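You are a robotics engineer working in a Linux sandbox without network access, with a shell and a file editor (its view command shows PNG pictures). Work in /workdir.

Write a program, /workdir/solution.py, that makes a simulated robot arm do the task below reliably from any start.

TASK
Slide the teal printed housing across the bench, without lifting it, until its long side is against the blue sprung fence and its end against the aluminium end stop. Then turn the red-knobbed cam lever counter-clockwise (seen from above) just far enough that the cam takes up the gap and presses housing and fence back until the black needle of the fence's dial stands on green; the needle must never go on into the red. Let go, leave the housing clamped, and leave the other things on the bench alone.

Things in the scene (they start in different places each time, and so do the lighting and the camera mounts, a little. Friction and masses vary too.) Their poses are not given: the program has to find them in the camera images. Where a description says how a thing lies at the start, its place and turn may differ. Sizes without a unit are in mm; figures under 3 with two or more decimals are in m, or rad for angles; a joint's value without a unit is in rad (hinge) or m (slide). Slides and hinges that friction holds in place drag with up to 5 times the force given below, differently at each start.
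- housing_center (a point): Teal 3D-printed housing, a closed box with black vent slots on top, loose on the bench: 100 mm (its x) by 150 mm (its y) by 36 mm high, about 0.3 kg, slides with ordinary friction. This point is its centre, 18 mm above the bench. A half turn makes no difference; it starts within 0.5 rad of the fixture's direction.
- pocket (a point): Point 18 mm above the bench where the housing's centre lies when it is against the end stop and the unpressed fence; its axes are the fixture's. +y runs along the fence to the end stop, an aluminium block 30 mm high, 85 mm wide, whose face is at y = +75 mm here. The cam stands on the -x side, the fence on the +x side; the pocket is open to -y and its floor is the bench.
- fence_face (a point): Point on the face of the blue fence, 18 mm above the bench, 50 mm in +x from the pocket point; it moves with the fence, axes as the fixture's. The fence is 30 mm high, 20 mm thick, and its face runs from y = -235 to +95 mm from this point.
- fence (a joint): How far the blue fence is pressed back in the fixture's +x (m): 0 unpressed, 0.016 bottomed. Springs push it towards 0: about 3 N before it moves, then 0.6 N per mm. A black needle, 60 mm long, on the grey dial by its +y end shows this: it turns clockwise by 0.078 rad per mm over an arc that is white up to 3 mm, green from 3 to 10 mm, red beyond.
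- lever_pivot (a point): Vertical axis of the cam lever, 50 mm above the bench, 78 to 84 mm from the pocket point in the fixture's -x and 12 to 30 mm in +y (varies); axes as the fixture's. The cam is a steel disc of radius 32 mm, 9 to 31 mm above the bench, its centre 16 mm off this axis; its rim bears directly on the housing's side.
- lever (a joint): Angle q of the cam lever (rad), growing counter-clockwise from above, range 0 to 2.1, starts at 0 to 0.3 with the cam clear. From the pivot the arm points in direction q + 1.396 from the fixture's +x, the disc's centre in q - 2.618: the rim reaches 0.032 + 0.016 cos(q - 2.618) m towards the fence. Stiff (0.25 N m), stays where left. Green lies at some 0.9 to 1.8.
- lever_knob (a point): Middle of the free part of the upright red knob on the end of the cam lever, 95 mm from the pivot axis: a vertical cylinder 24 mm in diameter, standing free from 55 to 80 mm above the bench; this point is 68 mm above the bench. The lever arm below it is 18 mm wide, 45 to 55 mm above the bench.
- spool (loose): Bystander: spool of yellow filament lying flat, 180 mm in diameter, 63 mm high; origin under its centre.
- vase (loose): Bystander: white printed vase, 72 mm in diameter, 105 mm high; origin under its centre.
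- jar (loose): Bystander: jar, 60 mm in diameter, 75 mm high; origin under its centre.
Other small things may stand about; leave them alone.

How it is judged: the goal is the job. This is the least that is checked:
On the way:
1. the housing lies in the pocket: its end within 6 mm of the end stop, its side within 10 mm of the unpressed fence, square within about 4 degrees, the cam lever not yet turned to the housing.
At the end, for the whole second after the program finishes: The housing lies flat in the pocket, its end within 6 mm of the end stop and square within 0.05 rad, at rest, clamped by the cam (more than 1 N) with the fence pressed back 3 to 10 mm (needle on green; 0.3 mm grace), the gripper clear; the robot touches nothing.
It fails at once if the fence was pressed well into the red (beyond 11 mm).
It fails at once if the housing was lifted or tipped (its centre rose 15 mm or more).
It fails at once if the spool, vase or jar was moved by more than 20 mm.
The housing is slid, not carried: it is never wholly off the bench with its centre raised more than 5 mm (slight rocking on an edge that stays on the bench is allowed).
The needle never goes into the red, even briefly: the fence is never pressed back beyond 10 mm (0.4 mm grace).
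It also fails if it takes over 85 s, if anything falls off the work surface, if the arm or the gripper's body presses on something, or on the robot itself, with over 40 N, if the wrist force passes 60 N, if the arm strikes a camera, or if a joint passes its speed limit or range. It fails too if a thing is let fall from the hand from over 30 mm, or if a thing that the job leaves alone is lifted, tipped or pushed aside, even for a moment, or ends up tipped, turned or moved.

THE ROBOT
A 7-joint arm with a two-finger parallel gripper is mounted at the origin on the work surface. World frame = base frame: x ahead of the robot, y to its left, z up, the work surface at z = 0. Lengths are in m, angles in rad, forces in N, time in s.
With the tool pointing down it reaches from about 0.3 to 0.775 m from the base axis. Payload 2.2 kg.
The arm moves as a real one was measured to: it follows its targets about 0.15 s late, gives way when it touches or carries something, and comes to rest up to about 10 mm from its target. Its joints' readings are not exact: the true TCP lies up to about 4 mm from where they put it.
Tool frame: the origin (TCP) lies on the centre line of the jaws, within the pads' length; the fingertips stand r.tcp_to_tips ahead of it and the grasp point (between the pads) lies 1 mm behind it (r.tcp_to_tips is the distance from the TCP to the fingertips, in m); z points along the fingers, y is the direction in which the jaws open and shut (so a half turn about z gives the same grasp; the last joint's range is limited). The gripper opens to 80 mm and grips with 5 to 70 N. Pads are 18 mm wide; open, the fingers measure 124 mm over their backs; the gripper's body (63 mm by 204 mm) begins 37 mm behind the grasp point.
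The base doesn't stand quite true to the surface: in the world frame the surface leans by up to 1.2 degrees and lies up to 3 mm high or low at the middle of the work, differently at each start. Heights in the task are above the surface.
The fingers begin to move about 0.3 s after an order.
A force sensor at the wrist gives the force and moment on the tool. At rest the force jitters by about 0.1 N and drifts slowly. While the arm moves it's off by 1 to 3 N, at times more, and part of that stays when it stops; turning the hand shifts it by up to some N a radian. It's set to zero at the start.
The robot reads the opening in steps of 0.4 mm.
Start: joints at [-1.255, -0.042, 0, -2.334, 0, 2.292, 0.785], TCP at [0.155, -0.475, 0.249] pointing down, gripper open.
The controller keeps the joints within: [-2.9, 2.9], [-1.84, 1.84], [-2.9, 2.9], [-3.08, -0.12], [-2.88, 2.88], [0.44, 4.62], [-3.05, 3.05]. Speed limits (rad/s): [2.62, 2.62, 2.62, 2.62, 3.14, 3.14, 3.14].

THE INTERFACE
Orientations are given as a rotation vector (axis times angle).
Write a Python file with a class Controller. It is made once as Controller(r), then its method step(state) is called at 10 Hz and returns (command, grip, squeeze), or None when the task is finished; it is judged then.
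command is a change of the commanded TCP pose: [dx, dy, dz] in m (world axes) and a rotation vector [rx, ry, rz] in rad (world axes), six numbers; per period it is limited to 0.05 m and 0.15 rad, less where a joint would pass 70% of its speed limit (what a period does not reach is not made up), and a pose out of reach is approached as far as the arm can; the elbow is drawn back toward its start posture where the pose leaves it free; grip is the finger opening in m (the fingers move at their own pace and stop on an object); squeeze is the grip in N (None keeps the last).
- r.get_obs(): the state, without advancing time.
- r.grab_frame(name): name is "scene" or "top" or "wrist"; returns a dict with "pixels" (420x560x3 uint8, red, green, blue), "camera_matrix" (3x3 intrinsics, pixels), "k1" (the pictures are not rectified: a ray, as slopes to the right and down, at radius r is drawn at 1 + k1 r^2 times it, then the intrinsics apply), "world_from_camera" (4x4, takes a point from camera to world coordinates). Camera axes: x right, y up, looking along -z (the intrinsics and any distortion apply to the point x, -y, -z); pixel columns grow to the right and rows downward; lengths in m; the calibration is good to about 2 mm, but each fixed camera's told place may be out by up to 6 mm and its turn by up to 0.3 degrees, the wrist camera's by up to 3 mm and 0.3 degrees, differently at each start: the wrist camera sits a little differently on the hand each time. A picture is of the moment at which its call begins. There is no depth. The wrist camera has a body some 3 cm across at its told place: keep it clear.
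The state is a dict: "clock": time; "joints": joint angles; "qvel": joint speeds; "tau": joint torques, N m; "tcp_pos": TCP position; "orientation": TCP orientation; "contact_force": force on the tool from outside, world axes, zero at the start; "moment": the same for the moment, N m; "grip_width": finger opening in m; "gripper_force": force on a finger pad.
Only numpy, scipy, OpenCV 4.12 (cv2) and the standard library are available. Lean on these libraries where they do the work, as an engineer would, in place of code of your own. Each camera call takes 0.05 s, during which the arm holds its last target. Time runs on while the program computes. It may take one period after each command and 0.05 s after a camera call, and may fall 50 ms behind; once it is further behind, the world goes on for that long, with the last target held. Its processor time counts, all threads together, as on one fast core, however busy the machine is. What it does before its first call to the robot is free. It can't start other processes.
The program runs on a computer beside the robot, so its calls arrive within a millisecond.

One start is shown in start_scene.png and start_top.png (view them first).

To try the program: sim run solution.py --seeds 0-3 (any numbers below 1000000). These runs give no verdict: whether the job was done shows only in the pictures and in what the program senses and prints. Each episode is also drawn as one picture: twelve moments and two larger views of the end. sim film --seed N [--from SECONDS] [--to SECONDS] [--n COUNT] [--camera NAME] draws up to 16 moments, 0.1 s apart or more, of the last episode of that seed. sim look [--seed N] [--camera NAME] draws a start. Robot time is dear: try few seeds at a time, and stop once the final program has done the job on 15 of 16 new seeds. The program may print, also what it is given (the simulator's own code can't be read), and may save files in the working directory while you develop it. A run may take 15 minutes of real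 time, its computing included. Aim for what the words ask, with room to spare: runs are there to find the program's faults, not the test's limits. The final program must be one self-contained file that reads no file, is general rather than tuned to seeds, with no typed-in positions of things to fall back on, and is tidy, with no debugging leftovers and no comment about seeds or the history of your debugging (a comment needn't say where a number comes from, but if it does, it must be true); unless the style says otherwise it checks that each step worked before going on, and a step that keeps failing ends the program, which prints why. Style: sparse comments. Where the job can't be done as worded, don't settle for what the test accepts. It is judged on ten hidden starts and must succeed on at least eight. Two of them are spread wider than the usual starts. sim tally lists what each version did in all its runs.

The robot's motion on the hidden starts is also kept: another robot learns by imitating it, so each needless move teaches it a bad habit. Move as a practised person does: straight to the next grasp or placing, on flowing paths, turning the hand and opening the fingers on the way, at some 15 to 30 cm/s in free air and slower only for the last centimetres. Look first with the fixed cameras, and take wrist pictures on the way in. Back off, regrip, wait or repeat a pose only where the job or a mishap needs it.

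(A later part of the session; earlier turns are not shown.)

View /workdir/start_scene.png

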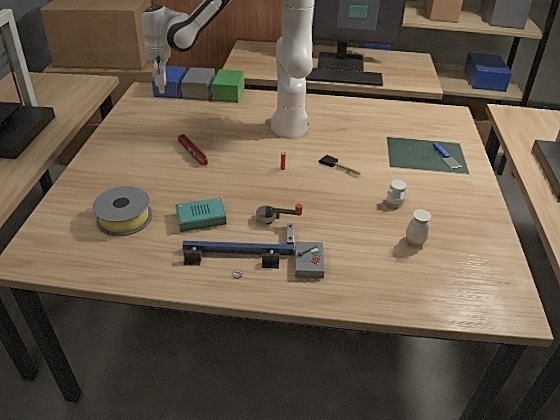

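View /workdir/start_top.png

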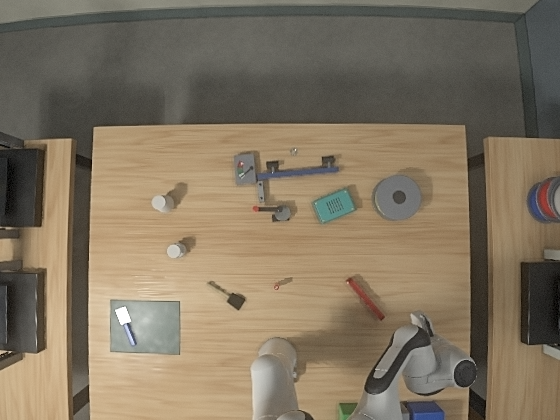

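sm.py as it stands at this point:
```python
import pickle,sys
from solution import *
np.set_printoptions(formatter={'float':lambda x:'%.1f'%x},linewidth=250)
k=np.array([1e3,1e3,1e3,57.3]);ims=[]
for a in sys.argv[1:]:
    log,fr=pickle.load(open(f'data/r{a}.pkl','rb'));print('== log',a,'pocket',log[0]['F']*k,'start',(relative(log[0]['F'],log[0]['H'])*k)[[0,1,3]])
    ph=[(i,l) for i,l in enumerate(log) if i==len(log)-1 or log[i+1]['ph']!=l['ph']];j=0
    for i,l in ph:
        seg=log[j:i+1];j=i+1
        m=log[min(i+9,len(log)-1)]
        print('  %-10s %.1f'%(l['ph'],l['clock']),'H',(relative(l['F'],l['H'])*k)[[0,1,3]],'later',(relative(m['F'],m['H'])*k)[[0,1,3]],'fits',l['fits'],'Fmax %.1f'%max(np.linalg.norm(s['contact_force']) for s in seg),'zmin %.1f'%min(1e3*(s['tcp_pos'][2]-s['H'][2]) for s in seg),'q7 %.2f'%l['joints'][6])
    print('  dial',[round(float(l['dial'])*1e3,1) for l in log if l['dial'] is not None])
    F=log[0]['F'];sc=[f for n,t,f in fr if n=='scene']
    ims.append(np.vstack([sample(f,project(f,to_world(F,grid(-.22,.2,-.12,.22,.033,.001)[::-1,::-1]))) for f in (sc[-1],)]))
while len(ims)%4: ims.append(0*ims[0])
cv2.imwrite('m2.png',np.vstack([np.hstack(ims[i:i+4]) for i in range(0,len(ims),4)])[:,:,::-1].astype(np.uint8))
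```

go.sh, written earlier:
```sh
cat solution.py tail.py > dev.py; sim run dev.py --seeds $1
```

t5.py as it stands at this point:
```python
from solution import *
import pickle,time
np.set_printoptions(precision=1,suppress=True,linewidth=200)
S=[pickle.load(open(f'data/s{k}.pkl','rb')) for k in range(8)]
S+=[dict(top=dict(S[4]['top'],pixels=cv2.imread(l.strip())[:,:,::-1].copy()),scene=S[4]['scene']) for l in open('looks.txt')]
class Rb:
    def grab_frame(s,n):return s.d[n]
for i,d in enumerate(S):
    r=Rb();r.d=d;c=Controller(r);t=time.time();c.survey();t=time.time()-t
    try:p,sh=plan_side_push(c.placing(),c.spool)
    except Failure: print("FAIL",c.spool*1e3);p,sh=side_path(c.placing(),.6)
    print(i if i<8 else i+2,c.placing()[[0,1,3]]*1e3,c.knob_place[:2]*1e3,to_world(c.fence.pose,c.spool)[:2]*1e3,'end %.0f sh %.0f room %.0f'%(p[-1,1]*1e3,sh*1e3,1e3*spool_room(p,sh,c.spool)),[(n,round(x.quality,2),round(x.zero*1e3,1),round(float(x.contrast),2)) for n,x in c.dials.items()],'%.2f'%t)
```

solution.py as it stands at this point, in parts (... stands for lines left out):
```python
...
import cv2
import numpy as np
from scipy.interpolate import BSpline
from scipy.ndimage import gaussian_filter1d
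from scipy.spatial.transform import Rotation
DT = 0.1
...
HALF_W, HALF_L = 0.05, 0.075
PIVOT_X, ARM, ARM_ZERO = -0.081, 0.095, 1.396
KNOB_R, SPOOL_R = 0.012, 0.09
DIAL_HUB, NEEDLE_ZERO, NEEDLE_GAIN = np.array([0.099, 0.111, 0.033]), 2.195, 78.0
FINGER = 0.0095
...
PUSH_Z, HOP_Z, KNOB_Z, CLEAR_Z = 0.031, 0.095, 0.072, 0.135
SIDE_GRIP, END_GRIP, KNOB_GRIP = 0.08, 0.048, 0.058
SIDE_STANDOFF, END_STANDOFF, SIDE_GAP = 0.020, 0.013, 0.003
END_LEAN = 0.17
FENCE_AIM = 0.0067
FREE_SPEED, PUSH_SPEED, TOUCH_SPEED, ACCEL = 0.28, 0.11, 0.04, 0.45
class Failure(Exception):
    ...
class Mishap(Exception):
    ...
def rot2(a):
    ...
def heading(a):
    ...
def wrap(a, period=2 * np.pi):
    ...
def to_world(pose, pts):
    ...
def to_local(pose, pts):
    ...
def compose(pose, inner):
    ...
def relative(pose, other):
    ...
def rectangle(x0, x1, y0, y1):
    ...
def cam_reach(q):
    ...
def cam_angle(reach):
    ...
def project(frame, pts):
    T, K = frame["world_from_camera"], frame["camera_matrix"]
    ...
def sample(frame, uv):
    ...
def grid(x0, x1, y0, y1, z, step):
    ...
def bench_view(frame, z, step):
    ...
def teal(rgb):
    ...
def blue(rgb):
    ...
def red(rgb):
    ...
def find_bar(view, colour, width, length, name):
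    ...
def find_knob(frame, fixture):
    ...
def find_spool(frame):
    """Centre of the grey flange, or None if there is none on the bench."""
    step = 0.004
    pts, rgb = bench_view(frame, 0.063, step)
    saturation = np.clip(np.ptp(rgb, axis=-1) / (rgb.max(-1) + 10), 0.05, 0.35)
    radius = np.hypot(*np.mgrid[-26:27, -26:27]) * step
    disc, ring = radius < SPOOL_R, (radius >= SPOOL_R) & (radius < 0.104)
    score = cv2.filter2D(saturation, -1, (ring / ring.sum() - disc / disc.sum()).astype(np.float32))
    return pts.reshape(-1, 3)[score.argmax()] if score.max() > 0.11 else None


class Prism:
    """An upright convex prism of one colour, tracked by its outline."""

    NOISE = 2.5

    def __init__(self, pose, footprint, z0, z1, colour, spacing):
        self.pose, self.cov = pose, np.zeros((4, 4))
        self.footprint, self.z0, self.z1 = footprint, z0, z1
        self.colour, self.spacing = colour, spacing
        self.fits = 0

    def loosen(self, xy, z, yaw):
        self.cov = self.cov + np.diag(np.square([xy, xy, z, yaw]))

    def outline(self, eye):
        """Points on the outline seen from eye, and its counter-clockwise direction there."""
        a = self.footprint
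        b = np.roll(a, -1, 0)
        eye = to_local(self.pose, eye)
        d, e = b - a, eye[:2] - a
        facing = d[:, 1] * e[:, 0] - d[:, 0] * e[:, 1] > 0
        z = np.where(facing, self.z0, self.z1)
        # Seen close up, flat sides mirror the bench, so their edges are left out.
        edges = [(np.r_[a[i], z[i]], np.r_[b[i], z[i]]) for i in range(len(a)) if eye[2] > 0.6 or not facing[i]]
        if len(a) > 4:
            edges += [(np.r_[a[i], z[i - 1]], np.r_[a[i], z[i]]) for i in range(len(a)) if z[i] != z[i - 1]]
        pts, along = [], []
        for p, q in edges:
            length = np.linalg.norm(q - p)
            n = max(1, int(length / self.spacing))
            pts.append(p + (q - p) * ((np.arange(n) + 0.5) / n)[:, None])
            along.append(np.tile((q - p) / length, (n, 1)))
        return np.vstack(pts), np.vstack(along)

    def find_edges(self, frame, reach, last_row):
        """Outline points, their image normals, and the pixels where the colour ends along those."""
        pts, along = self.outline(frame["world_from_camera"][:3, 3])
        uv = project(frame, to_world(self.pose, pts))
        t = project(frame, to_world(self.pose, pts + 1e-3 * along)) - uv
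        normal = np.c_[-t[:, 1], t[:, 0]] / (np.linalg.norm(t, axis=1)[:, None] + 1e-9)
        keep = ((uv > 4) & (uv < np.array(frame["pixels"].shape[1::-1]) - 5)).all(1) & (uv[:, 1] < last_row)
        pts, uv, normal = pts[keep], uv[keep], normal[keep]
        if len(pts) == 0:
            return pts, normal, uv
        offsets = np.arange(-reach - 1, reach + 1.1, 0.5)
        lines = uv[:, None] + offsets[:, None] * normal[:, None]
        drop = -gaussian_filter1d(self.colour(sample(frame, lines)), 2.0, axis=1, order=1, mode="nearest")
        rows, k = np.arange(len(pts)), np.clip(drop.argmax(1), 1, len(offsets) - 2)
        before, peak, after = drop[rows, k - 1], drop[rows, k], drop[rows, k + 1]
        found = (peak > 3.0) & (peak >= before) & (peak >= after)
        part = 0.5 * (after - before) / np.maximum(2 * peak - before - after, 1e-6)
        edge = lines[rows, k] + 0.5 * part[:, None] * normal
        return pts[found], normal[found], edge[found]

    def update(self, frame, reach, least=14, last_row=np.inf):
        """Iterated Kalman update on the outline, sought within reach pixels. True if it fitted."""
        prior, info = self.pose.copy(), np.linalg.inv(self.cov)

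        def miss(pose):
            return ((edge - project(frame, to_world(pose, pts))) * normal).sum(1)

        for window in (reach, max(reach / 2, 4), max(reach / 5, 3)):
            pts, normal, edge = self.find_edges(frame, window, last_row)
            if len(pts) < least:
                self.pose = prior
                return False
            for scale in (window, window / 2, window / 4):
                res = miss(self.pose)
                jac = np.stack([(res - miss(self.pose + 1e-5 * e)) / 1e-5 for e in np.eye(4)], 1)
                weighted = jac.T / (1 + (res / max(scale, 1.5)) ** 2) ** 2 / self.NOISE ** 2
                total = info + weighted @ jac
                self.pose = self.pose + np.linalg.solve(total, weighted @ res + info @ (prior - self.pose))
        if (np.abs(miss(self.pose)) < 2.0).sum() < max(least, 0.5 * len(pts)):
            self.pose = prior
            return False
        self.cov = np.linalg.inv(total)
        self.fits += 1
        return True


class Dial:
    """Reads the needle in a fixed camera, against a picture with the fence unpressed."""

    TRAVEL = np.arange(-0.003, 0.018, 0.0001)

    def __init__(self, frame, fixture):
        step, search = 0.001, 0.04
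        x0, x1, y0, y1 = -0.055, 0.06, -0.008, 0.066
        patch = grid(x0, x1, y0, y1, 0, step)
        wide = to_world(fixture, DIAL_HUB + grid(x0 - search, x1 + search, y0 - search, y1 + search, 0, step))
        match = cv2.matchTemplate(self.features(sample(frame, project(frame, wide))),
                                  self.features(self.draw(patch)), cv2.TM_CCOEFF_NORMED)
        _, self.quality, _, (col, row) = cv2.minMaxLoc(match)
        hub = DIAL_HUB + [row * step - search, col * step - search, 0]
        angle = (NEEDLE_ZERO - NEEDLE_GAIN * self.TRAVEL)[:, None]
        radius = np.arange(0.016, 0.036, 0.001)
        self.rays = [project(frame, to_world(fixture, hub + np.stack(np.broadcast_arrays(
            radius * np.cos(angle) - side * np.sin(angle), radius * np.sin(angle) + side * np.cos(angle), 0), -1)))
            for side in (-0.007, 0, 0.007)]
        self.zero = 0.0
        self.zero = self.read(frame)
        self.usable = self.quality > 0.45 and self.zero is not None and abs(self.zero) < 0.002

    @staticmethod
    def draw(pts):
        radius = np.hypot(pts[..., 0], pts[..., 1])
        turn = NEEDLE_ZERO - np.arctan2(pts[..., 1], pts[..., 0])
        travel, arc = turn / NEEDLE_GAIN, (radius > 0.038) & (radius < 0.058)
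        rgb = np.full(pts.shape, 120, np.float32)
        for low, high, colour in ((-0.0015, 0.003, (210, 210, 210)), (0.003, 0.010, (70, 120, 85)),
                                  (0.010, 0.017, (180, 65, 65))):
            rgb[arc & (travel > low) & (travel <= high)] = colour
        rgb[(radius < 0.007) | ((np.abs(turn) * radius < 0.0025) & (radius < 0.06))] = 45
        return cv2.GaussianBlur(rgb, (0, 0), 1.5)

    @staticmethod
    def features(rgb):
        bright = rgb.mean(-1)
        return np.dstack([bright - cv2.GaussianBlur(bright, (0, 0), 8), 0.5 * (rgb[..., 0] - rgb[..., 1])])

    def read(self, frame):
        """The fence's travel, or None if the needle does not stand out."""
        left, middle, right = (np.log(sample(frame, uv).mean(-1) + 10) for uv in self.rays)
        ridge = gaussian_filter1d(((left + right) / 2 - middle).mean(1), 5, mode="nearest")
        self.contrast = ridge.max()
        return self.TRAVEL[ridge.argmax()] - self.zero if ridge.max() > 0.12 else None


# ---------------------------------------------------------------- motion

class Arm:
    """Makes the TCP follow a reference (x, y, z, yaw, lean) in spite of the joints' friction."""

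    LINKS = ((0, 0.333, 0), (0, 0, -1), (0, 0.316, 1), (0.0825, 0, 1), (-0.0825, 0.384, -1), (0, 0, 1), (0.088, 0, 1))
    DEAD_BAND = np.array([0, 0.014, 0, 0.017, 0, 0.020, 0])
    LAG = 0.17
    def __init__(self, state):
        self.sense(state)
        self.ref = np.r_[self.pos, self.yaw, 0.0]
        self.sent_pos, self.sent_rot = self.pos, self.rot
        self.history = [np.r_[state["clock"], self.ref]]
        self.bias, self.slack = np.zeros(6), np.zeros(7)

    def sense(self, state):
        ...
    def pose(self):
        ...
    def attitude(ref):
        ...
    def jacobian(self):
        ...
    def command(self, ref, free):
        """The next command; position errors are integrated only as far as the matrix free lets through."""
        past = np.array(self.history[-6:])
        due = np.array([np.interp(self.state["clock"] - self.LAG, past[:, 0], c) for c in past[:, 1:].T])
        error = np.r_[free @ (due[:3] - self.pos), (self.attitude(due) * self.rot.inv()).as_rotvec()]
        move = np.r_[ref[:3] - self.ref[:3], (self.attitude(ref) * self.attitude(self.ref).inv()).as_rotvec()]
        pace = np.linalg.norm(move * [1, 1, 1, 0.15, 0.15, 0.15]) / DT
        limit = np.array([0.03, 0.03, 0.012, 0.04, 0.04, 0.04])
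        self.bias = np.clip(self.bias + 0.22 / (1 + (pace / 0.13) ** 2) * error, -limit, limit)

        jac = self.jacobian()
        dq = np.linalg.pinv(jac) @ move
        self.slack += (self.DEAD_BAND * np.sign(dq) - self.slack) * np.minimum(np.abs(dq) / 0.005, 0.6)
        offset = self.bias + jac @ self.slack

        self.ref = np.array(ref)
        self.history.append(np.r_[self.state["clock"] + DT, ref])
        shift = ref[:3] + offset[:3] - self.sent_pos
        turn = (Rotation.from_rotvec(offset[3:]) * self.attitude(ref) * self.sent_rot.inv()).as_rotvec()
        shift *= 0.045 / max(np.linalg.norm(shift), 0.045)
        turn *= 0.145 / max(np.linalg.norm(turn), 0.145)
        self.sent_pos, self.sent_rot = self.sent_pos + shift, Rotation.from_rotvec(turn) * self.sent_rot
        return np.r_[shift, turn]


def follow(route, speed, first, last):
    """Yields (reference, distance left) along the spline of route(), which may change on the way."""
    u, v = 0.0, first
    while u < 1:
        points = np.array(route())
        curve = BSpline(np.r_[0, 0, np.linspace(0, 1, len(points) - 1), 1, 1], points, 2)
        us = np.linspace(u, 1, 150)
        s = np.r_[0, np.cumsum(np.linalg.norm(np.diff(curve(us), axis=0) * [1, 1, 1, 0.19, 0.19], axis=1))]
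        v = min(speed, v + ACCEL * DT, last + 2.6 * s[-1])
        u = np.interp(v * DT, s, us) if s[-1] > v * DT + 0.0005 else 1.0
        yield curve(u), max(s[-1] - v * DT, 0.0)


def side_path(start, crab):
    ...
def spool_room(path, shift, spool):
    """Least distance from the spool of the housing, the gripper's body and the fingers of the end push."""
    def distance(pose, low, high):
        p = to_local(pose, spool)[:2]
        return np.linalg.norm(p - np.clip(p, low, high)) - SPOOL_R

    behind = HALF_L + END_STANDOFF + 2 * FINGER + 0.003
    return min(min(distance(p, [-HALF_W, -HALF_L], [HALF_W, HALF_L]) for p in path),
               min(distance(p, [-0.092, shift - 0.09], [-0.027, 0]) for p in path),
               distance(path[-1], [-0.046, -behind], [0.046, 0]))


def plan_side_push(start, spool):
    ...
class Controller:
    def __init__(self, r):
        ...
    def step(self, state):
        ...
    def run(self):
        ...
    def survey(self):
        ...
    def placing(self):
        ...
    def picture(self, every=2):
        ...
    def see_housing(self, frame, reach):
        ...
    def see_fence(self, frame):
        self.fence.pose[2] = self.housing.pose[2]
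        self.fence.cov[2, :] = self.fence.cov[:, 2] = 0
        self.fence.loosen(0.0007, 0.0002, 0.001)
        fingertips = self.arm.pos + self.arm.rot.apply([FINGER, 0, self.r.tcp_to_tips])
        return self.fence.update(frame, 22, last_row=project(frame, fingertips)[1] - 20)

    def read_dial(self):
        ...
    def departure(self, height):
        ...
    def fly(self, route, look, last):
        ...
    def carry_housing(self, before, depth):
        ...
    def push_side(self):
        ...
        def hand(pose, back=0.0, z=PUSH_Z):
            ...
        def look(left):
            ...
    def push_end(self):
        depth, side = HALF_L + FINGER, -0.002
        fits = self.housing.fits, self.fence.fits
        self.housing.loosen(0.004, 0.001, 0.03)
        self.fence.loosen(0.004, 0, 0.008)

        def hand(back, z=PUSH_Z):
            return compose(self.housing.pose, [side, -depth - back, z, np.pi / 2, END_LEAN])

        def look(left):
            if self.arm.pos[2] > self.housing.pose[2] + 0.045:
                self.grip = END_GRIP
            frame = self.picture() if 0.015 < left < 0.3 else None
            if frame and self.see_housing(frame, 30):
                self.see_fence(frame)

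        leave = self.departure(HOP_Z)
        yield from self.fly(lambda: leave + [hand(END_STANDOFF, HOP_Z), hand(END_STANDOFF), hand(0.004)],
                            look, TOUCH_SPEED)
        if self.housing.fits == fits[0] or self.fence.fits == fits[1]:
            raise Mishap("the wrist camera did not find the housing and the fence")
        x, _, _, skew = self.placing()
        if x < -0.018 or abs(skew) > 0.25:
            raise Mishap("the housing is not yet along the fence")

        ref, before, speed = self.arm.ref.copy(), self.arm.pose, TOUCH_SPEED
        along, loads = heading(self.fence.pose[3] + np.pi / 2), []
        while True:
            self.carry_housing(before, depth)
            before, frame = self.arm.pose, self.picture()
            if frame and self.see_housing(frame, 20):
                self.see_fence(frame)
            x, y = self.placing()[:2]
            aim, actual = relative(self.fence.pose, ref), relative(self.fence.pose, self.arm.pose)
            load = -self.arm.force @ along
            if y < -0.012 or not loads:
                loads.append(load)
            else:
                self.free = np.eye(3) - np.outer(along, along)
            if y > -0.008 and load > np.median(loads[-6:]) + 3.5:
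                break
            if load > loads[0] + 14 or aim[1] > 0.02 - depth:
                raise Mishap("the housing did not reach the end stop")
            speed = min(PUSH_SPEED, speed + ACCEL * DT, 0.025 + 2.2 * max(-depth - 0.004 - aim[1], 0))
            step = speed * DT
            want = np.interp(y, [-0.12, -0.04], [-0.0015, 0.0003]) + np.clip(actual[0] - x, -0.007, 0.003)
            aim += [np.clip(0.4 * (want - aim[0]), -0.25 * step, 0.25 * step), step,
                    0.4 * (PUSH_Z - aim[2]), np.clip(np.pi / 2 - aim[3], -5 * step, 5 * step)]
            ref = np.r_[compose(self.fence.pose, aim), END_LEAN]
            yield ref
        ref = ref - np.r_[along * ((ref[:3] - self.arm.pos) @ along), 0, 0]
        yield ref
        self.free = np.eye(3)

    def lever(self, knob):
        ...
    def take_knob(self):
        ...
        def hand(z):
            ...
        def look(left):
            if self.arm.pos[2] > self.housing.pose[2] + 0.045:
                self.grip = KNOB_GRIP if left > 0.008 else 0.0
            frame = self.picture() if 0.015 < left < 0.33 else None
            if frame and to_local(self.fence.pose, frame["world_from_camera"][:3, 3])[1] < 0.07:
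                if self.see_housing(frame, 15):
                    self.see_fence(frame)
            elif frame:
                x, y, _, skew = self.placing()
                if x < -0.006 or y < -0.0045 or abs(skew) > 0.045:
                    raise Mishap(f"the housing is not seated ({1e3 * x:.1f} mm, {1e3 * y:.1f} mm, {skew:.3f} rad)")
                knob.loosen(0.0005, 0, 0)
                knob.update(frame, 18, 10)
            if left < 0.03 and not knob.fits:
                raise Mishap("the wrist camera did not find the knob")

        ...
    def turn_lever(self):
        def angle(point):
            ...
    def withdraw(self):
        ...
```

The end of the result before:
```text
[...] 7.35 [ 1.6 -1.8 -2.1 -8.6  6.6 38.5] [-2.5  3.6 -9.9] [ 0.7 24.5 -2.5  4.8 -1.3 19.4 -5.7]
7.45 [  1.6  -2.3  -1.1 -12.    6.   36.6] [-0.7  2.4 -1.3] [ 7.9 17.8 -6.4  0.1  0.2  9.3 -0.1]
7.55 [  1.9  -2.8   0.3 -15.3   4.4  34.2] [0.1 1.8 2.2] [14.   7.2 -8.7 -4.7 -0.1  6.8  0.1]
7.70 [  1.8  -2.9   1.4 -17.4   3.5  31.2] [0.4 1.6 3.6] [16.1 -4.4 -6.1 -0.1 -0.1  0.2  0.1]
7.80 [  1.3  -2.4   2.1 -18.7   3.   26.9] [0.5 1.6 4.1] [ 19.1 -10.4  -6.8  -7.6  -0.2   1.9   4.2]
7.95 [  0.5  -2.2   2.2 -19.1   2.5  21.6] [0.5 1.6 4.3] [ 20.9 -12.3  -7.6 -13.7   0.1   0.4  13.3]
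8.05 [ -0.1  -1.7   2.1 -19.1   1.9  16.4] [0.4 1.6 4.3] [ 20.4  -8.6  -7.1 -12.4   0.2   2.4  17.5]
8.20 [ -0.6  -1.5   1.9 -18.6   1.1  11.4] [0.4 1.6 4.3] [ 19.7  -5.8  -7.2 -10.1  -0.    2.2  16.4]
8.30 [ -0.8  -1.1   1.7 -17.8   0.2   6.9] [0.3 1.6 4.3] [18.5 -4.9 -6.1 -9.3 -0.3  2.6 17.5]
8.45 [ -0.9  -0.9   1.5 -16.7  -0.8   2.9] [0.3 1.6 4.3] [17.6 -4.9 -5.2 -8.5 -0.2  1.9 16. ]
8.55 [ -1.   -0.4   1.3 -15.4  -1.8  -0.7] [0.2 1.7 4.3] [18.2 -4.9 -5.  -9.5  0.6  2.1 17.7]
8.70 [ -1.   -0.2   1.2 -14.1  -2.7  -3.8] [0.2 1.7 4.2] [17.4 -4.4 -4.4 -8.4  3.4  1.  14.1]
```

```bash
cd /workdir; cat > t6.py <<'E'
import pickle
from solution import *
np.set_printoptions(precision=3,suppress=True,linewidth=200)
for a in (9,10,11,12):
    log,fr=pickle.load(open(f'data/r{a}.pkl','rb'));A=Arm(log[0]);p=A.pos.copy();Rr=A.rot;E=[];V=[];T=[];ok=[]
    for i,l in enumerate(log[:-1]):
        A.sense(l);E.append(np.linalg.pinv(A.jacobian())@np.r_[p-A.pos,(Rr*A.rot.inv()).as_rotvec()]);V.append(l['qvel']);T.append(l['clock'])
        ok.append(l['ph'] not in('turn_lever','withdraw') and i>0 and l['clock']-log[i-1]['clock']<.12)
        p=p+l['cmd'][0][:3];Rr=Rotation.from_rotvec(l['cmd'][0][3:])*Rr
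    E,V,T,ok=map(np.array,(E,V,T,ok));Ac=np.gradient(V,T,axis=0)
    print(a)
    for j in range(7):
        m=ok&(abs(V[:,j])>.015);X=np.c_[V[m,j],np.sign(V[m,j]),Ac[m,j],np.ones(m.sum())]
        c=np.linalg.lstsq(X,E[m,j],rcond=None)[0];print('  j',j+1,c,'%.4f'%np.std(X@c-E[m,j]),m.sum())
E
python3 t6.py
```

```text
9
  j 1 [ 0.098  0.022  0.007 -0.011] 0.0085 58
  j 2 [ 0.157  0.026  0.019 -0.001] 0.0108 59
  j 3 [ 0.126  0.009 -0.001  0.008] 0.0115 60
  j 4 [0.192 0.02  0.017 0.003] 0.0123 66
  j 5 [ 0.188  0.017 -0.005 -0.015] 0.0097 56
  j 6 [ 0.141  0.03   0.017 -0.001] 0.0104 60
  j 7 [ 0.183  0.012  0.015 -0.002] 0.0179 56
10
  j 1 [ 0.141  0.013  0.014 -0.006] 0.0093 57
  j 2 [ 0.161  0.019  0.023 -0.002] 0.0114 53
  j 3 [0.159 0.005 0.008 0.   ] 0.0080 57
  j 4 [0.192 0.016 0.019 0.001] 0.0132 60
  j 5 [ 0.178  0.013 -0.007 -0.014] 0.0066 37
  j 6 [ 0.141  0.03   0.016 -0.001] 0.0067 54
  j 7 [0.198 0.018 0.018 0.006] 0.0079 52
11
  j 1 [ 0.113  0.014  0.017 -0.008] 0.0085 44
  j 2 [0.182 0.008 0.025 0.004] 0.0138 46
  j 3 [0.121 0.007 0.003 0.003] 0.0071 44
  j 4 [0.186 0.012 0.017 0.003] 0.0174 40
  j 5 [ 0.141  0.014 -0.003 -0.018] 0.0068 34
  j 6 [ 0.113  0.029  0.014 -0.002] 0.0132 42
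  j 7 [0.202 0.014 0.016 0.008] 0.0121 41
12
  j 1 [ 0.111  0.013  0.014 -0.009] 0.0070 44
  j 2 [0.189 0.008 0.025 0.006] 0.0148 45
  j 3 [0.088 0.009 0.007 0.006] 0.0070 45
  j 4 [0.227 0.008 0.019 0.003] 0.0178 43
  j 5 [ 0.155  0.011 -0.005 -0.02 ] 0.0060 33
  j 6 [ 0.116  0.031  0.014 -0.003] 0.0130 44
  j 7 [0.187 0.02  0.015 0.005] 0.0152 34
```

```bash
cd /workdir; python3 - <<'E'
s=open('solution.py').read()
def R(a,b):
    global s
    assert a in s,a
    s=s.replace(a,b)
R("np.array([0, 0.014, 0, 0.017, 0, 0.020, 0])","np.array([0.008, 0.012, 0.004, 0.013, 0, 0.022, 0.012])")
R("self.bias, self.slack = np.zeros(6), np.zeros(7)","self.bias, self.slack, self.last_move = np.zeros(6), np.zeros(7), np.zeros(6)")
R("""        jac = self.jacobian()
        dq = np.linalg.pinv(jac) @ move
""","""        # Friction turns round when the joints do, about a period after their targets.
        jac = self.jacobian()
        dq, self.last_move = np.linalg.pinv(jac) @ self.last_move, move
""")
R("0.005, 0.6)","0.005, 0.55)")
R("move * [1, 1, 1, 0.15, 0.15, 0.15]","move * [1, 1, 1, 0.25, 0.25, 0.25]")
R("LAG = 0.17","LAG = 0.18")
R("last + 2.6 * s[-1]","last + 2.2 * s[-1]")
R("""               distance(path[-1], [-0.046, -behind], [0.046, 0]))""","""               distance(path[-1], [-0.046, -behind], [0.046, 0]),
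               distance(path[-1], [-0.1, -behind + 0.005], [0.1, 0]))""")
R("the gripper's body and the fingers of the end push","and of the hand in both pushes")
R("of the housing, and of","of the housing and of")
R("frame, 22, last_row=project","frame, 22, 10, project")
R("""        if self.housing.fits == fits[0] or self.fence.fits == fits[1]:
            raise Mishap("the wrist camera did not find the housing and the fence")""","""        if self.housing.fits == housing_fits:
            raise Mishap("the wrist camera did not find the housing")""")
R("fits = self.housing.fits, self.fence.fits","housing_fits, fence_fits = self.housing.fits, self.fence.fits")
R("""            aim, actual = relative""","""            if y > -0.11 and self.fence.fits == fence_fits:
                raise Mishap("the wrist camera did not find the fence")
            aim, actual = relative""")
R("y < -0.012 or not","y < -0.015 or not")
R("y > -0.008 and load","y > -0.010 and load")
R("""        ref = ref - np.r_[along * ((ref[:3] - self.arm.pos) @ along), 0, 0]
        yield ref
""","""        self.fence.pose[:3] += y * along
        yield ref - np.r_[along * ((ref[:3] - self.arm.pos) @ along), 0, 0]
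""")
R("left > 0.008 else","left > 0.012 else")
R("""        self.zero = 0.0
        self.zero = self.read(frame)
        self.usable = self.quality > 0.45 and self.zero is not None and abs(self.zero) < 0.002
""","""        ridge = self.ridge(frame)
        self.zero, self.faintest = self.TRAVEL[ridge.argmax()], max(0.4 * ridge.max(), 0.09)
        self.usable = quality > 0.45 and abs(self.zero) < 0.002 and ridge.max() > self.faintest > ridge[
            (self.TRAVEL > 0.004) & (self.TRAVEL < 0.012)].max()
""")
R("_, self.quality, _,","_, quality, _,")
a=s.index("    def read(self, frame)");b=s.index("# ---------------------------------------------------------------- motion")
s=s[:a]+'''    def ridge(self, frame):
        """How much darker than its sides each ray from the hub is."""
        left, middle, right = (np.log(sample(frame, uv).mean(-1) + 10) for uv in self.rays)
        return gaussian_filter1d(((left + right) / 2 - middle).mean(1), 5, mode="nearest")

    def read(self, frame):
        """The fence's travel, or None if the needle does not stand out."""
        ridge = self.ridge(frame)
        return self.TRAVEL[ridge.argmax()] - self.zero if ridge.max() > self.faintest else None


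'''+s[b:]
open('solution.py','w').write(s)
E
cat > t7.py <<'E'
from solution import *
import pickle
class Rb:
    def grab_frame(s,n):return s.d[n]
S=[pickle.load(open(f'data/s{k}.pkl','rb')) for k in range(8)]
for a in (9,10,11,12):
    log,fr=pickle.load(open(f'data/r{a}.pkl','rb'));S.append(dict(top=fr[0][2],scene=fr[1][2],fr=fr))
for d in S:
    r=Rb();r.d=d;c=Controller(r);c.survey()
    print([(n,'%.2f %.2f'%(x.ridge(d[n]).max(),x.ridge(d[n])[70:150].max())) for n,x in c.dials.items()],['%.2f'%c.dials['scene'].ridge(f).max() for n,t,f in d.get('fr',[]) if n=='scene'])
E
python3 t7.py; sh go.sh 31; sh go.sh 3; python3 sm.py 13 14; python3 pl.py 13 1 2.2 9
```

```text
[('scene', '0.53 -0.01'), ('top', '0.44 -0.00')] []
[('scene', '0.60 -0.01'), ('top', '0.43 -0.01')] []
[('scene', '0.42 -0.02'), ('top', '0.49 0.02')] []
[('scene', '0.52 -0.00'), ('top', '0.47 -0.00')] []
[('scene', '0.30 -0.01'), ('top', '0.44 -0.00')] []
[('scene', '0.46 -0.01'), ('top', '0.39 -0.00')] []
[('scene', '0.36 -0.01'), ('top', '0.39 -0.00')] []
[('scene', '0.51 -0.01'), ('top', '0.38 0.00')] []
[('scene', '0.54 0.00'), ('top', '0.44 -0.01')] ['0.54', '0.55', '0.56', '0.52', '0.51', '0.57', '0.59', '0.65', '0.58', '0.64', '0.68', '0.73', '0.65', '0.57', '0.68']
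[('scene', '0.34 -0.01'), ('top', '0.32 0.00')] ['0.34', '0.39', '0.37', '0.39', '0.38', '0.39', '0.39', '0.39', '0.39', '0.20', '0.23', '0.38', '0.46', '0.47', '0.43', '0.61']
[('scene', '0.27 -0.01'), ('top', '0.45 0.00')] ['0.27']
[('scene', '0.52 -0.01'), ('top', '0.46 -0.00')] ['0.52']
seed 31: ran (20.25 s)
  peaks (forces smoothed over 0.04 s; joint_speed as a share of its limit): {'wrist_N': 7.51, 'joint_speed': 0.36}
  printed:
    Mishap: the housing is not seated (-6.4 mm, 1.2 mm, -0.003 rad)
    Mishap: the housing is not seated (-6.4 mm, 0.7 mm, 0.001 rad)
    Mishap: the housing is not seated (-6.2 mm, 0.8 mm, 0.003 rad)
    Stopped: the steps up to gripping the knob kept failing
    log 13
seed 31 drawn, picture: /workdir/pics/film_14_31.png
1 run
seed 3: ran (19.35 s)
  peaks (forces smoothed over 0.04 s; joint_speed as a share of its limit): {'wrist_N': 7.29, 'joint_speed': 0.38}
  printed:
    Mishap: the housing is not seated (-7.5 mm, 0.9 mm, -0.001 rad)
    Mishap: the housing is not seated (-7.3 mm, 0.2 mm, 0.003 rad)
    Mishap: the housing is not seated (-7.1 mm, 0.1 mm, 0.005 rad)
    Stopped: the steps up to gripping the knob kept failing
    log 14
seed 3 drawn, picture: /workdir/pics/film_15_3.png
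1 run
== log 13 pocket [602.3 -72.6 0.0 -0.8] start [-46.9 -226.4 27.9]
  push_side  4.9 H [-9.9 -198.1 2.1] later [-5.2 -198.0 -0.7] fits (11, 1) Fmax 3.6 zmin 29.4 q7 0.35
  push_end   10.9 H [-7.2 0.0 -0.2] later [-6.4 1.2 -0.2] fits (31, 19) Fmax 7.9 zmin 25.3 q7 -0.77
  take_knob  12.1 H [-6.4 1.2 -0.2] later [-6.6 -1.2 0.1] fits (35, 23) Fmax 7.3 zmin 32.0 q7 -0.82
  push_end   13.9 H [-7.2 -0.0 -0.0] later [-6.2 0.8 -0.1] fits (41, 29) Fmax 25.3 zmin 30.1 q7 -0.83
  take_knob  15.2 H [-6.4 0.7 0.1] later [-6.4 0.8 0.2] fits (45, 33) Fmax 6.6 zmin 30.3 q7 -0.80
  push_end   17.4 H [-6.9 -0.0 0.1] later [-6.0 0.9 -0.0] fits (53, 41) Fmax 7.0 zmin 30.3 q7 -0.84
  take_knob  18.7 H [-6.2 0.8 0.2] later [-6.2 0.8 0.2] fits (57, 45) Fmax 8.4 zmin 30.3 q7 -0.81
  withdraw   18.8 H [-6.2 0.8 0.2] later [-6.2 0.8 0.2] fits (57, 45) Fmax 3.7 zmin 136.6 q7 -0.79
  -          18.9 H [-6.2 0.8 0.2] later [-6.2 0.8 0.2] fits (57, 45) Fmax 2.8 zmin 139.0 q7 -0.77
  dial []
== log 14 pocket [654.9 19.9 0.0 1.8] start [-60.5 -242.0 0.7]
  push_side  4.2 H [-13.2 -226.2 0.6] later [-3.0 -223.8 0.1] fits (7, 1) Fmax 3.3 zmin 30.0 q7 0.49
  push_end   10.3 H [-8.1 0.0 -0.1] later [-7.5 0.9 -0.0] fits (27, 13) Fmax 5.9 zmin 25.7 q7 -0.68
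  take_knob  11.5 H [-7.5 0.9 -0.0] later [-7.7 -0.9 0.3] fits (30, 16) Fmax 5.9 zmin 30.0 q7 -0.74
  push_end   13.4 H [-7.7 -0.0 0.1] later [-7.3 0.2 0.1] fits (36, 22) Fmax 6.0 zmin 30.5 q7 -0.74
  take_knob  14.7 H [-7.3 0.2 0.1] later [-7.3 -0.9 0.3] fits (40, 26) Fmax 6.6 zmin 30.3 q7 -0.74
  push_end   16.6 H [-7.7 -0.0 0.3] later [-7.1 0.1 0.3] fits (46, 32) Fmax 6.1 zmin 30.6 q7 -0.75
  take_knob  17.8 H [-7.1 0.1 0.3] later [-7.1 0.1 0.3] fits (50, 36) Fmax 7.6 zmin 30.3 q7 -0.75
  withdraw   17.9 H [-7.1 0.1 0.3] later [-7.1 0.1 0.3] fits (50, 36) Fmax 3.2 zmin 136.6 q7 -0.74
  -          18.1 H [-7.1 0.1 0.3] later [-7.1 0.1 0.3] fits (50, 36) Fmax 2.6 zmin 141.2 q7 -0.73
  dial []
t phase tcp(fixture) yaw,lean | ref-tcp | housing | fits | force(fix) | grip dial
 2.25 push_s [-154.4 -261.6  130.6   16.8] -0.8 -0.3 [  30.2    8.1  -40.6] [ -46.9 -226.4   28.2] -2.5 (2, 1) [  -2.0    0.9   -0.7] 80 
 2.35 push_s [-136.3 -252.1  120.2   20.7] -0.7 -0.3 [  20.3    3.3  -48.8] [ -46.9 -226.4   27.9] -1.9 (3, 1) [  -1.5    0.1    1.7] 80 
 2.50 push_s [-119.7 -244.5   99.7   25.9] -0.8 -0.2 [  -2.2   -7.7  -41.9] [ -46.9 -226.4   27.9] -1.9 (3, 1) [  -0.7    1.0   -0.2] 80 
 2.60 push_s [-115.6 -243.4   83.9   27.3] -0.8  0.1 [  -5.0   -8.0  -37.6] [ -46.9 -226.4   27.8] -1.4 (4, 1) [  -0.9    0.8   -0.1] 80 
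 2.75 push_s [-121.9 -250.5   59.9   27.5] -0.6  0.4 [   4.1    0.4  -21.3] [ -46.9 -226.4   27.8] -1.4 (4, 1) [  -0.2   -0.4   -0.7] 80 
 2.85 push_s [-127.9 -254.3   47.9   27.3] -0.4  0.8 [  13.5    6.0  -14.9] [ -46.9 -226.4   27.8] -1.4 (4, 1) [  -2.1   -1.1   -0.9] 80 
 2.95 push_s [-128.2 -254.6   39.0   27.4] -0.4  0.7 [  18.0    8.6   -8.0] [ -46.9 -226.4   27.8] -1.4 (4, 1) [  -1.7   -1.0   -1.6] 80 
 3.05 push_s [-121.2 -252.2   34.6   28.0] -0.5  0.4 [  11.6    6.4   -3.6] [ -46.9 -226.4   27.8] -1.4 (4, 1) [  -1.7   -0.2   -1.6] 80 
 3.15 push_s [-112.6 -248.7   33.1   28.6] -0.4 -0.0 [   8.6    7.7   -2.1] [ -46.9 -226.4   27.8] -1.4 (4, 1) [  -1.2    0.6   -0.7] 80 
 3.25 push_s [-106.9 -246.3   32.8   28.9] -0.3 -0.4 [   6.2   11.6   -1.8] [ -46.7 -226.5   27.6] -1.3 (5, 1) [  -1.1   -0.2    0.5] 80 
 3.40 push_s [-103.4 -244.0   32.7   28.4]  0.1 -0.7 [   6.2   15.4   -1.7] [ -45.6 -226.0   27.4] -1.3 (5, 1) [  -2.6   -1.3    0.8] 80 
 3.50 push_s [-102.1 -241.5   32.1   27.1]  0.3 -0.8 [   8.5   18.8   -1.1] [ -43.5 -223.9   26.6] -1.2 (6, 1) [  -2.9   -1.9    1.0] 80 
 3.65 push_s [ -97.6 -233.4   31.4   24.4]  0.4 -0.8 [   7.8   16.3   -0.4] [ -39.0 -219.5   24.2] -1.2 (6, 1) [  -2.6   -1.6    0.9] 80 
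 3.75 push_s [ -94.5 -227.9   31.1   22.4]  0.4 -0.7 [   8.7   16.2   -0.1] [ -34.5 -215.5   21.9] -0.9 (7, 1) [  -1.8   -0.2    2.2] 80 
 3.90 push_s [ -90.1 -219.7   30.6   19.0]  0.4 -0.6 [   8.1   13.2    0.4] [ -30.2 -211.5   19.0] -0.9 (7, 1) [  -1.7    0.2    0.7] 80 
 4.00 push_s [ -87.7 -215.5   30.5   16.8]  0.3 -0.6 [  10.0   14.0    0.5] [ -26.7 -209.1   16.5] -0.7 (8, 1) [  -2.5   -0.6    2.5] 80 
 4.15 push_s [ -83.0 -208.8   30.8   13.3]  0.2 -0.6 [   9.4   11.8    0.2] [ -22.5 -206.5   13.5] -0.7 (8, 1) [  -1.7    0.0   -1.1] 80 
 4.25 push_s [ -80.6 -204.6   30.8   11.1]  0.2 -0.5 [  10.2   10.9    0.2] [ -19.3 -204.2   10.9] -0.4 (9, 1) [  -1.6   -0.5   -0.5] 80 
 4.40 push_s [ -77.1 -197.6   31.0    7.7]  0.4 -0.3 [   9.3    6.5    0.0] [ -16.5 -201.4    8.1] -0.4 (9, 1) [  -1.4   -0.4   -0.4] 80 
 4.50 push_s [ -75.2 -194.3   30.9    5.8]  0.5 -0.2 [   9.6    5.1    0.1] [ -14.1 -199.5    5.7] -0.2 (10, 1) [  -2.2   -0.7    0.9] 80 
 4.65 push_s [ -72.3 -190.6   30.8    3.4]  0.6 -0.1 [   8.1    3.0    0.2] [ -11.9 -198.6    3.7] -0.2 (10, 1) [  -1.9   -1.0    1.5] 80 
 4.75 push_s [ -70.6 -189.2   30.8    2.2]  0.6 -0.1 [   7.5    2.3    0.2] [  -9.9 -198.1    2.1] -0.1 (11, 1) [  -2.6   -0.1    1.0] 80 
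 4.90 push_s [ -67.8 -187.3   30.8    0.6]  0.5 -0.0 [   4.7    0.5    0.2] [  -9.9 -198.1    2.1] -0.1 (11, 1) [  -2.5    0.8    2.1] 80 
 5.00 push_e [ -66.5 -186.6   30.8   -0.1]  0.5 -0.0 [  -1.1   -0.2    0.9] [  -6.1 -197.9   -0.1] -0.1 (11, 1) [  -2.8    0.9    1.6] 80 
 5.10 push_e [ -65.5 -186.3   30.8   -0.4]  0.4 -0.0 [  -8.7   -0.5    6.7] [  -6.1 -197.9   -0.1] -0.1 (11, 1) [  -2.4    0.7    1.4] 80 
 5.20 push_e [ -65.8 -186.6   30.6   -0.6]  0.4  0.0 [ -12.5   -0.2   19.7] [  -6.1 -197.9   -0.1] -0.1 (11, 1) [  -0.9    0.4   -0.9] 80 
 5.30 push_e [ -67.1 -190.1   31.1   -0.9]  0.5 -0.2 [ -11.8    3.0   37.0] [  -6.1 -197.9   -0.1] -0.1 (11, 1) [  -1.3    0.5   -1.5] 80 
 5.40 push_e [ -68.6 -195.9   37.3   -1.3]  0.2 -0.6 [  -6.7    3.1   44.5] [  -6.1 -197.9   -0.1] -0.1 (11, 1) [  -0.9   -1.2   -0.4] 80 
 5.50 push_e [ -69.3 -199.3   51.7   -1.3] -0.4 -1.0 [  -0.3   -2.1   37.1] [  -6.1 -197.9   -0.1] -0.1 (11, 1) [  -0.9   -0.3   -0.3] 80 
 5.60 push_e [ -70.5 -200.4   70.4    0.8] -0.1 -0.9 [   6.9  -10.2   22.3] [  -6.1 -197.9   -0.1] -0.1 (11, 1) [  -2.6    1.3    0.4] 80 
 5.70 push_e [ -67.8 -203.3   88.7    5.4]  0.1 -0.8 [  10.3  -16.6    6.1] [  -6.1 -197.9   -0.1] -0.1 (11, 1) [  -0.4   -0.2    1.8] 80 
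 5.80 push_e [ -64.2 -208.6   98.0   11.8]  0.7 -0.7 [  12.7  -20.6   -3.1] [  -5.2 -198.0   -0.7] -0.4 (12, 1) [   0.1    0.4    2.1] 80 
 5.95 push_e [ -61.1 -218.4   98.8   21.4]  2.0 -0.4 [  15.7  -20.1   -3.7] [  -5.2 -198.0   -0.7] -0.4 (12, 1) [  -2.8   -0.8   -0.3] 69 
 6.05 push_e [ -57.6 -224.8   96.0   27.5]  2.7 -0.3 [  18.3  -23.2   -1.0] [  -4.6 -197.8   -0.7] -0.4 (13, 1) [  -0.4   -0.6   -0.3] 59 
 6.20 push_e [ -49.2 -236.0   94.2   36.9]  3.7 -0.3 [  16.4  -21.1    0.1] [  -4.6 -197.8   -0.7] -0.4 (13, 1) [  -0.1   -1.5   -0.5] 49 
 6.30 push_e [ -45.1 -244.5   93.9   42.9]  4.4 -0.3 [  17.8  -23.4   -1.1] [  -4.8 -198.7   -0.7] -0.4 (14, 2) [  -1.0   -1.4   -0.8] 48 
 6.45 push_e [ -37.3 -256.1   93.7   52.4]  5.4 -0.3 [  16.4  -20.7   -3.7] [  -4.8 -198.7   -0.7] -0.4 (14, 2) [  -1.6    0.4    0.5] 48 
 6.55 push_e [ -33.3 -263.4   92.7   58.5]  6.1 -0.3 [  17.9  -22.6   -7.3] [  -5.0 -198.8   -0.7] -0.7 (15, 3) [  -2.3    1.1   -0.7] 48 
 6.70 push_e [ -26.7 -274.6   89.7   67.9]  7.2  0.1 [  15.8  -17.7  -11.5] [  -5.0 -198.8   -0.7] -0.7 (15, 3) [  -1.7   -0.4   -0.4] 48 
 6.80 push_e [ -22.2 -282.0   87.8   73.7]  7.8  0.3 [  13.7  -14.7  -20.5] [  -5.2 -198.9   -0.7] -0.8 (16, 4) [  -1.4   -0.6   -1.3] 48 
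 6.95 push_e [ -13.4 -292.0   82.3   81.6]  8.7 -0.0 [   5.0   -4.2  -27.8] [  -5.2 -198.9   -0.7] -0.8 (16, 4) [  -2.2   -2.1   -0.0] 48 
 7.05 push_e [ -10.3 -296.4   74.6   85.1]  9.0 -0.1 [   1.8    0.4  -30.1] [  -5.3 -199.0   -0.8] -0.7 (17, 5) [  -1.7    0.1   -1.1] 48 
 7.20 push_e [  -7.6 -296.5   57.1   88.0]  8.9 -0.2 [  -0.9    2.9  -20.0] [  -5.3 -199.0   -0.8] -0.7 (17, 5) [  -0.3   -0.4    0.8] 48 
 7.30 push_e [  -6.3 -295.4   47.5   88.6]  8.8 -0.4 [  -2.1    5.0  -15.4] [  -5.3 -199.0   -0.8] -0.7 (17, 5) [  -1.4   -1.5    0.5] 48 
 7.40 push_e [  -4.8 -292.1   39.5   88.9]  8.7 -0.6 [  -3.6    4.7   -8.5] [  -5.3 -199.0   -0.8] -0.7 (17, 5) [  -0.8   -0.2    0.0] 48 
 7.50 push_e [  -4.7 -287.9   32.2   89.4]  8.7 -0.4 [  -2.3    9.2   -1.5] [  -5.7 -199.1   -0.9] -0.2 (18, 6) [  -1.1    0.1    0.0] 48 
 7.65 push_e [  -4.9 -283.7   25.4   90.1]  9.1  0.1 [   0.4   16.0    5.4] [  -5.7 -199.1   -0.9] -0.2 (18, 6) [  -0.5   -3.1    2.4] 48 
 7.75 push_e [  -3.8 -281.3   25.3   90.5]  9.4  0.2 [   1.0   24.9    5.6] [  -5.6 -195.2   -0.0] -0.2 (19, 7) [  -2.8   -3.1    2.1] 48 
 7.90 push_e [   2.5 -268.9   26.3   91.5]  9.5  0.1 [  -3.6   23.5    4.7] [  -1.4 -184.4    0.9] -0.2 (19, 7) [  -1.1   -1.5    0.1] 48 
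 8.00 push_e [   5.8 -259.6   27.8   91.7]  9.7  0.1 [  -5.7   25.3    3.2] [  -3.6 -174.2    1.3] -0.1 (20, 8) [  -1.0   -2.1    1.2] 48 
 8.15 push_e [   8.2 -245.9   30.8   91.8] 10.1  0.1 [  -7.5   22.5    0.2] [  -1.5 -161.7    1.3] -0.1 (20, 8) [  -1.7   -1.8    0.4] 48 
 8.25 push_e [   7.1 -240.4   31.9   91.5] 10.3  0.2 [  -6.0   28.1   -0.9] [  -4.7 -155.8    1.2] -0.1 (21, 9) [  -1.7   -3.5    0.2] 48 
 8.40 push_e [   7.1 -226.3   32.1   91.5] 10.4  0.1 [  -5.9   25.0   -1.2] [  -4.6 -142.1    1.1] -0.1 (21, 9) [  -1.2   -1.9   -0.8] 48 
 8.50 push_e [   6.9 -217.3   32.1   91.4] 10.4  0.1 [  -5.5   26.9   -1.2] [  -4.8 -132.6    1.1] -0.0 (22, 10) [  -2.5   -2.3    0.9] 48 
 8.65 push_e [   5.8 -203.4   32.2   91.2] 10.4  0.1 [  -4.4   24.1   -1.2] [  -5.5 -119.0    0.9] -0.0 (22, 10) [  -1.3   -1.6   -0.7] 48 
 8.75 push_e [   4.7 -195.5   32.0   91.0] 10.3  0.1 [  -3.3   27.2   -1.1] [  -6.4 -110.8    0.8] 0.1 (23, 11) [  -1.4   -3.9    0.6] 48 
 8.90 push_e [   3.7 -181.9   32.1   90.8] 10.2  0.1 [  -2.0   24.6   -1.2] [  -7.2  -97.5    0.6] 0.1 (23, 11) [  -1.3   -0.8    0.4] 48 
 9.00 push_e [   3.0 -173.6   32.0   90.7] 10.2  0.1 [  -1.2   27.3   -1.1] [  -7.8  -88.9    0.5] 0.1 (24, 12) [  -1.9   -2.7   -0.2] 48
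```

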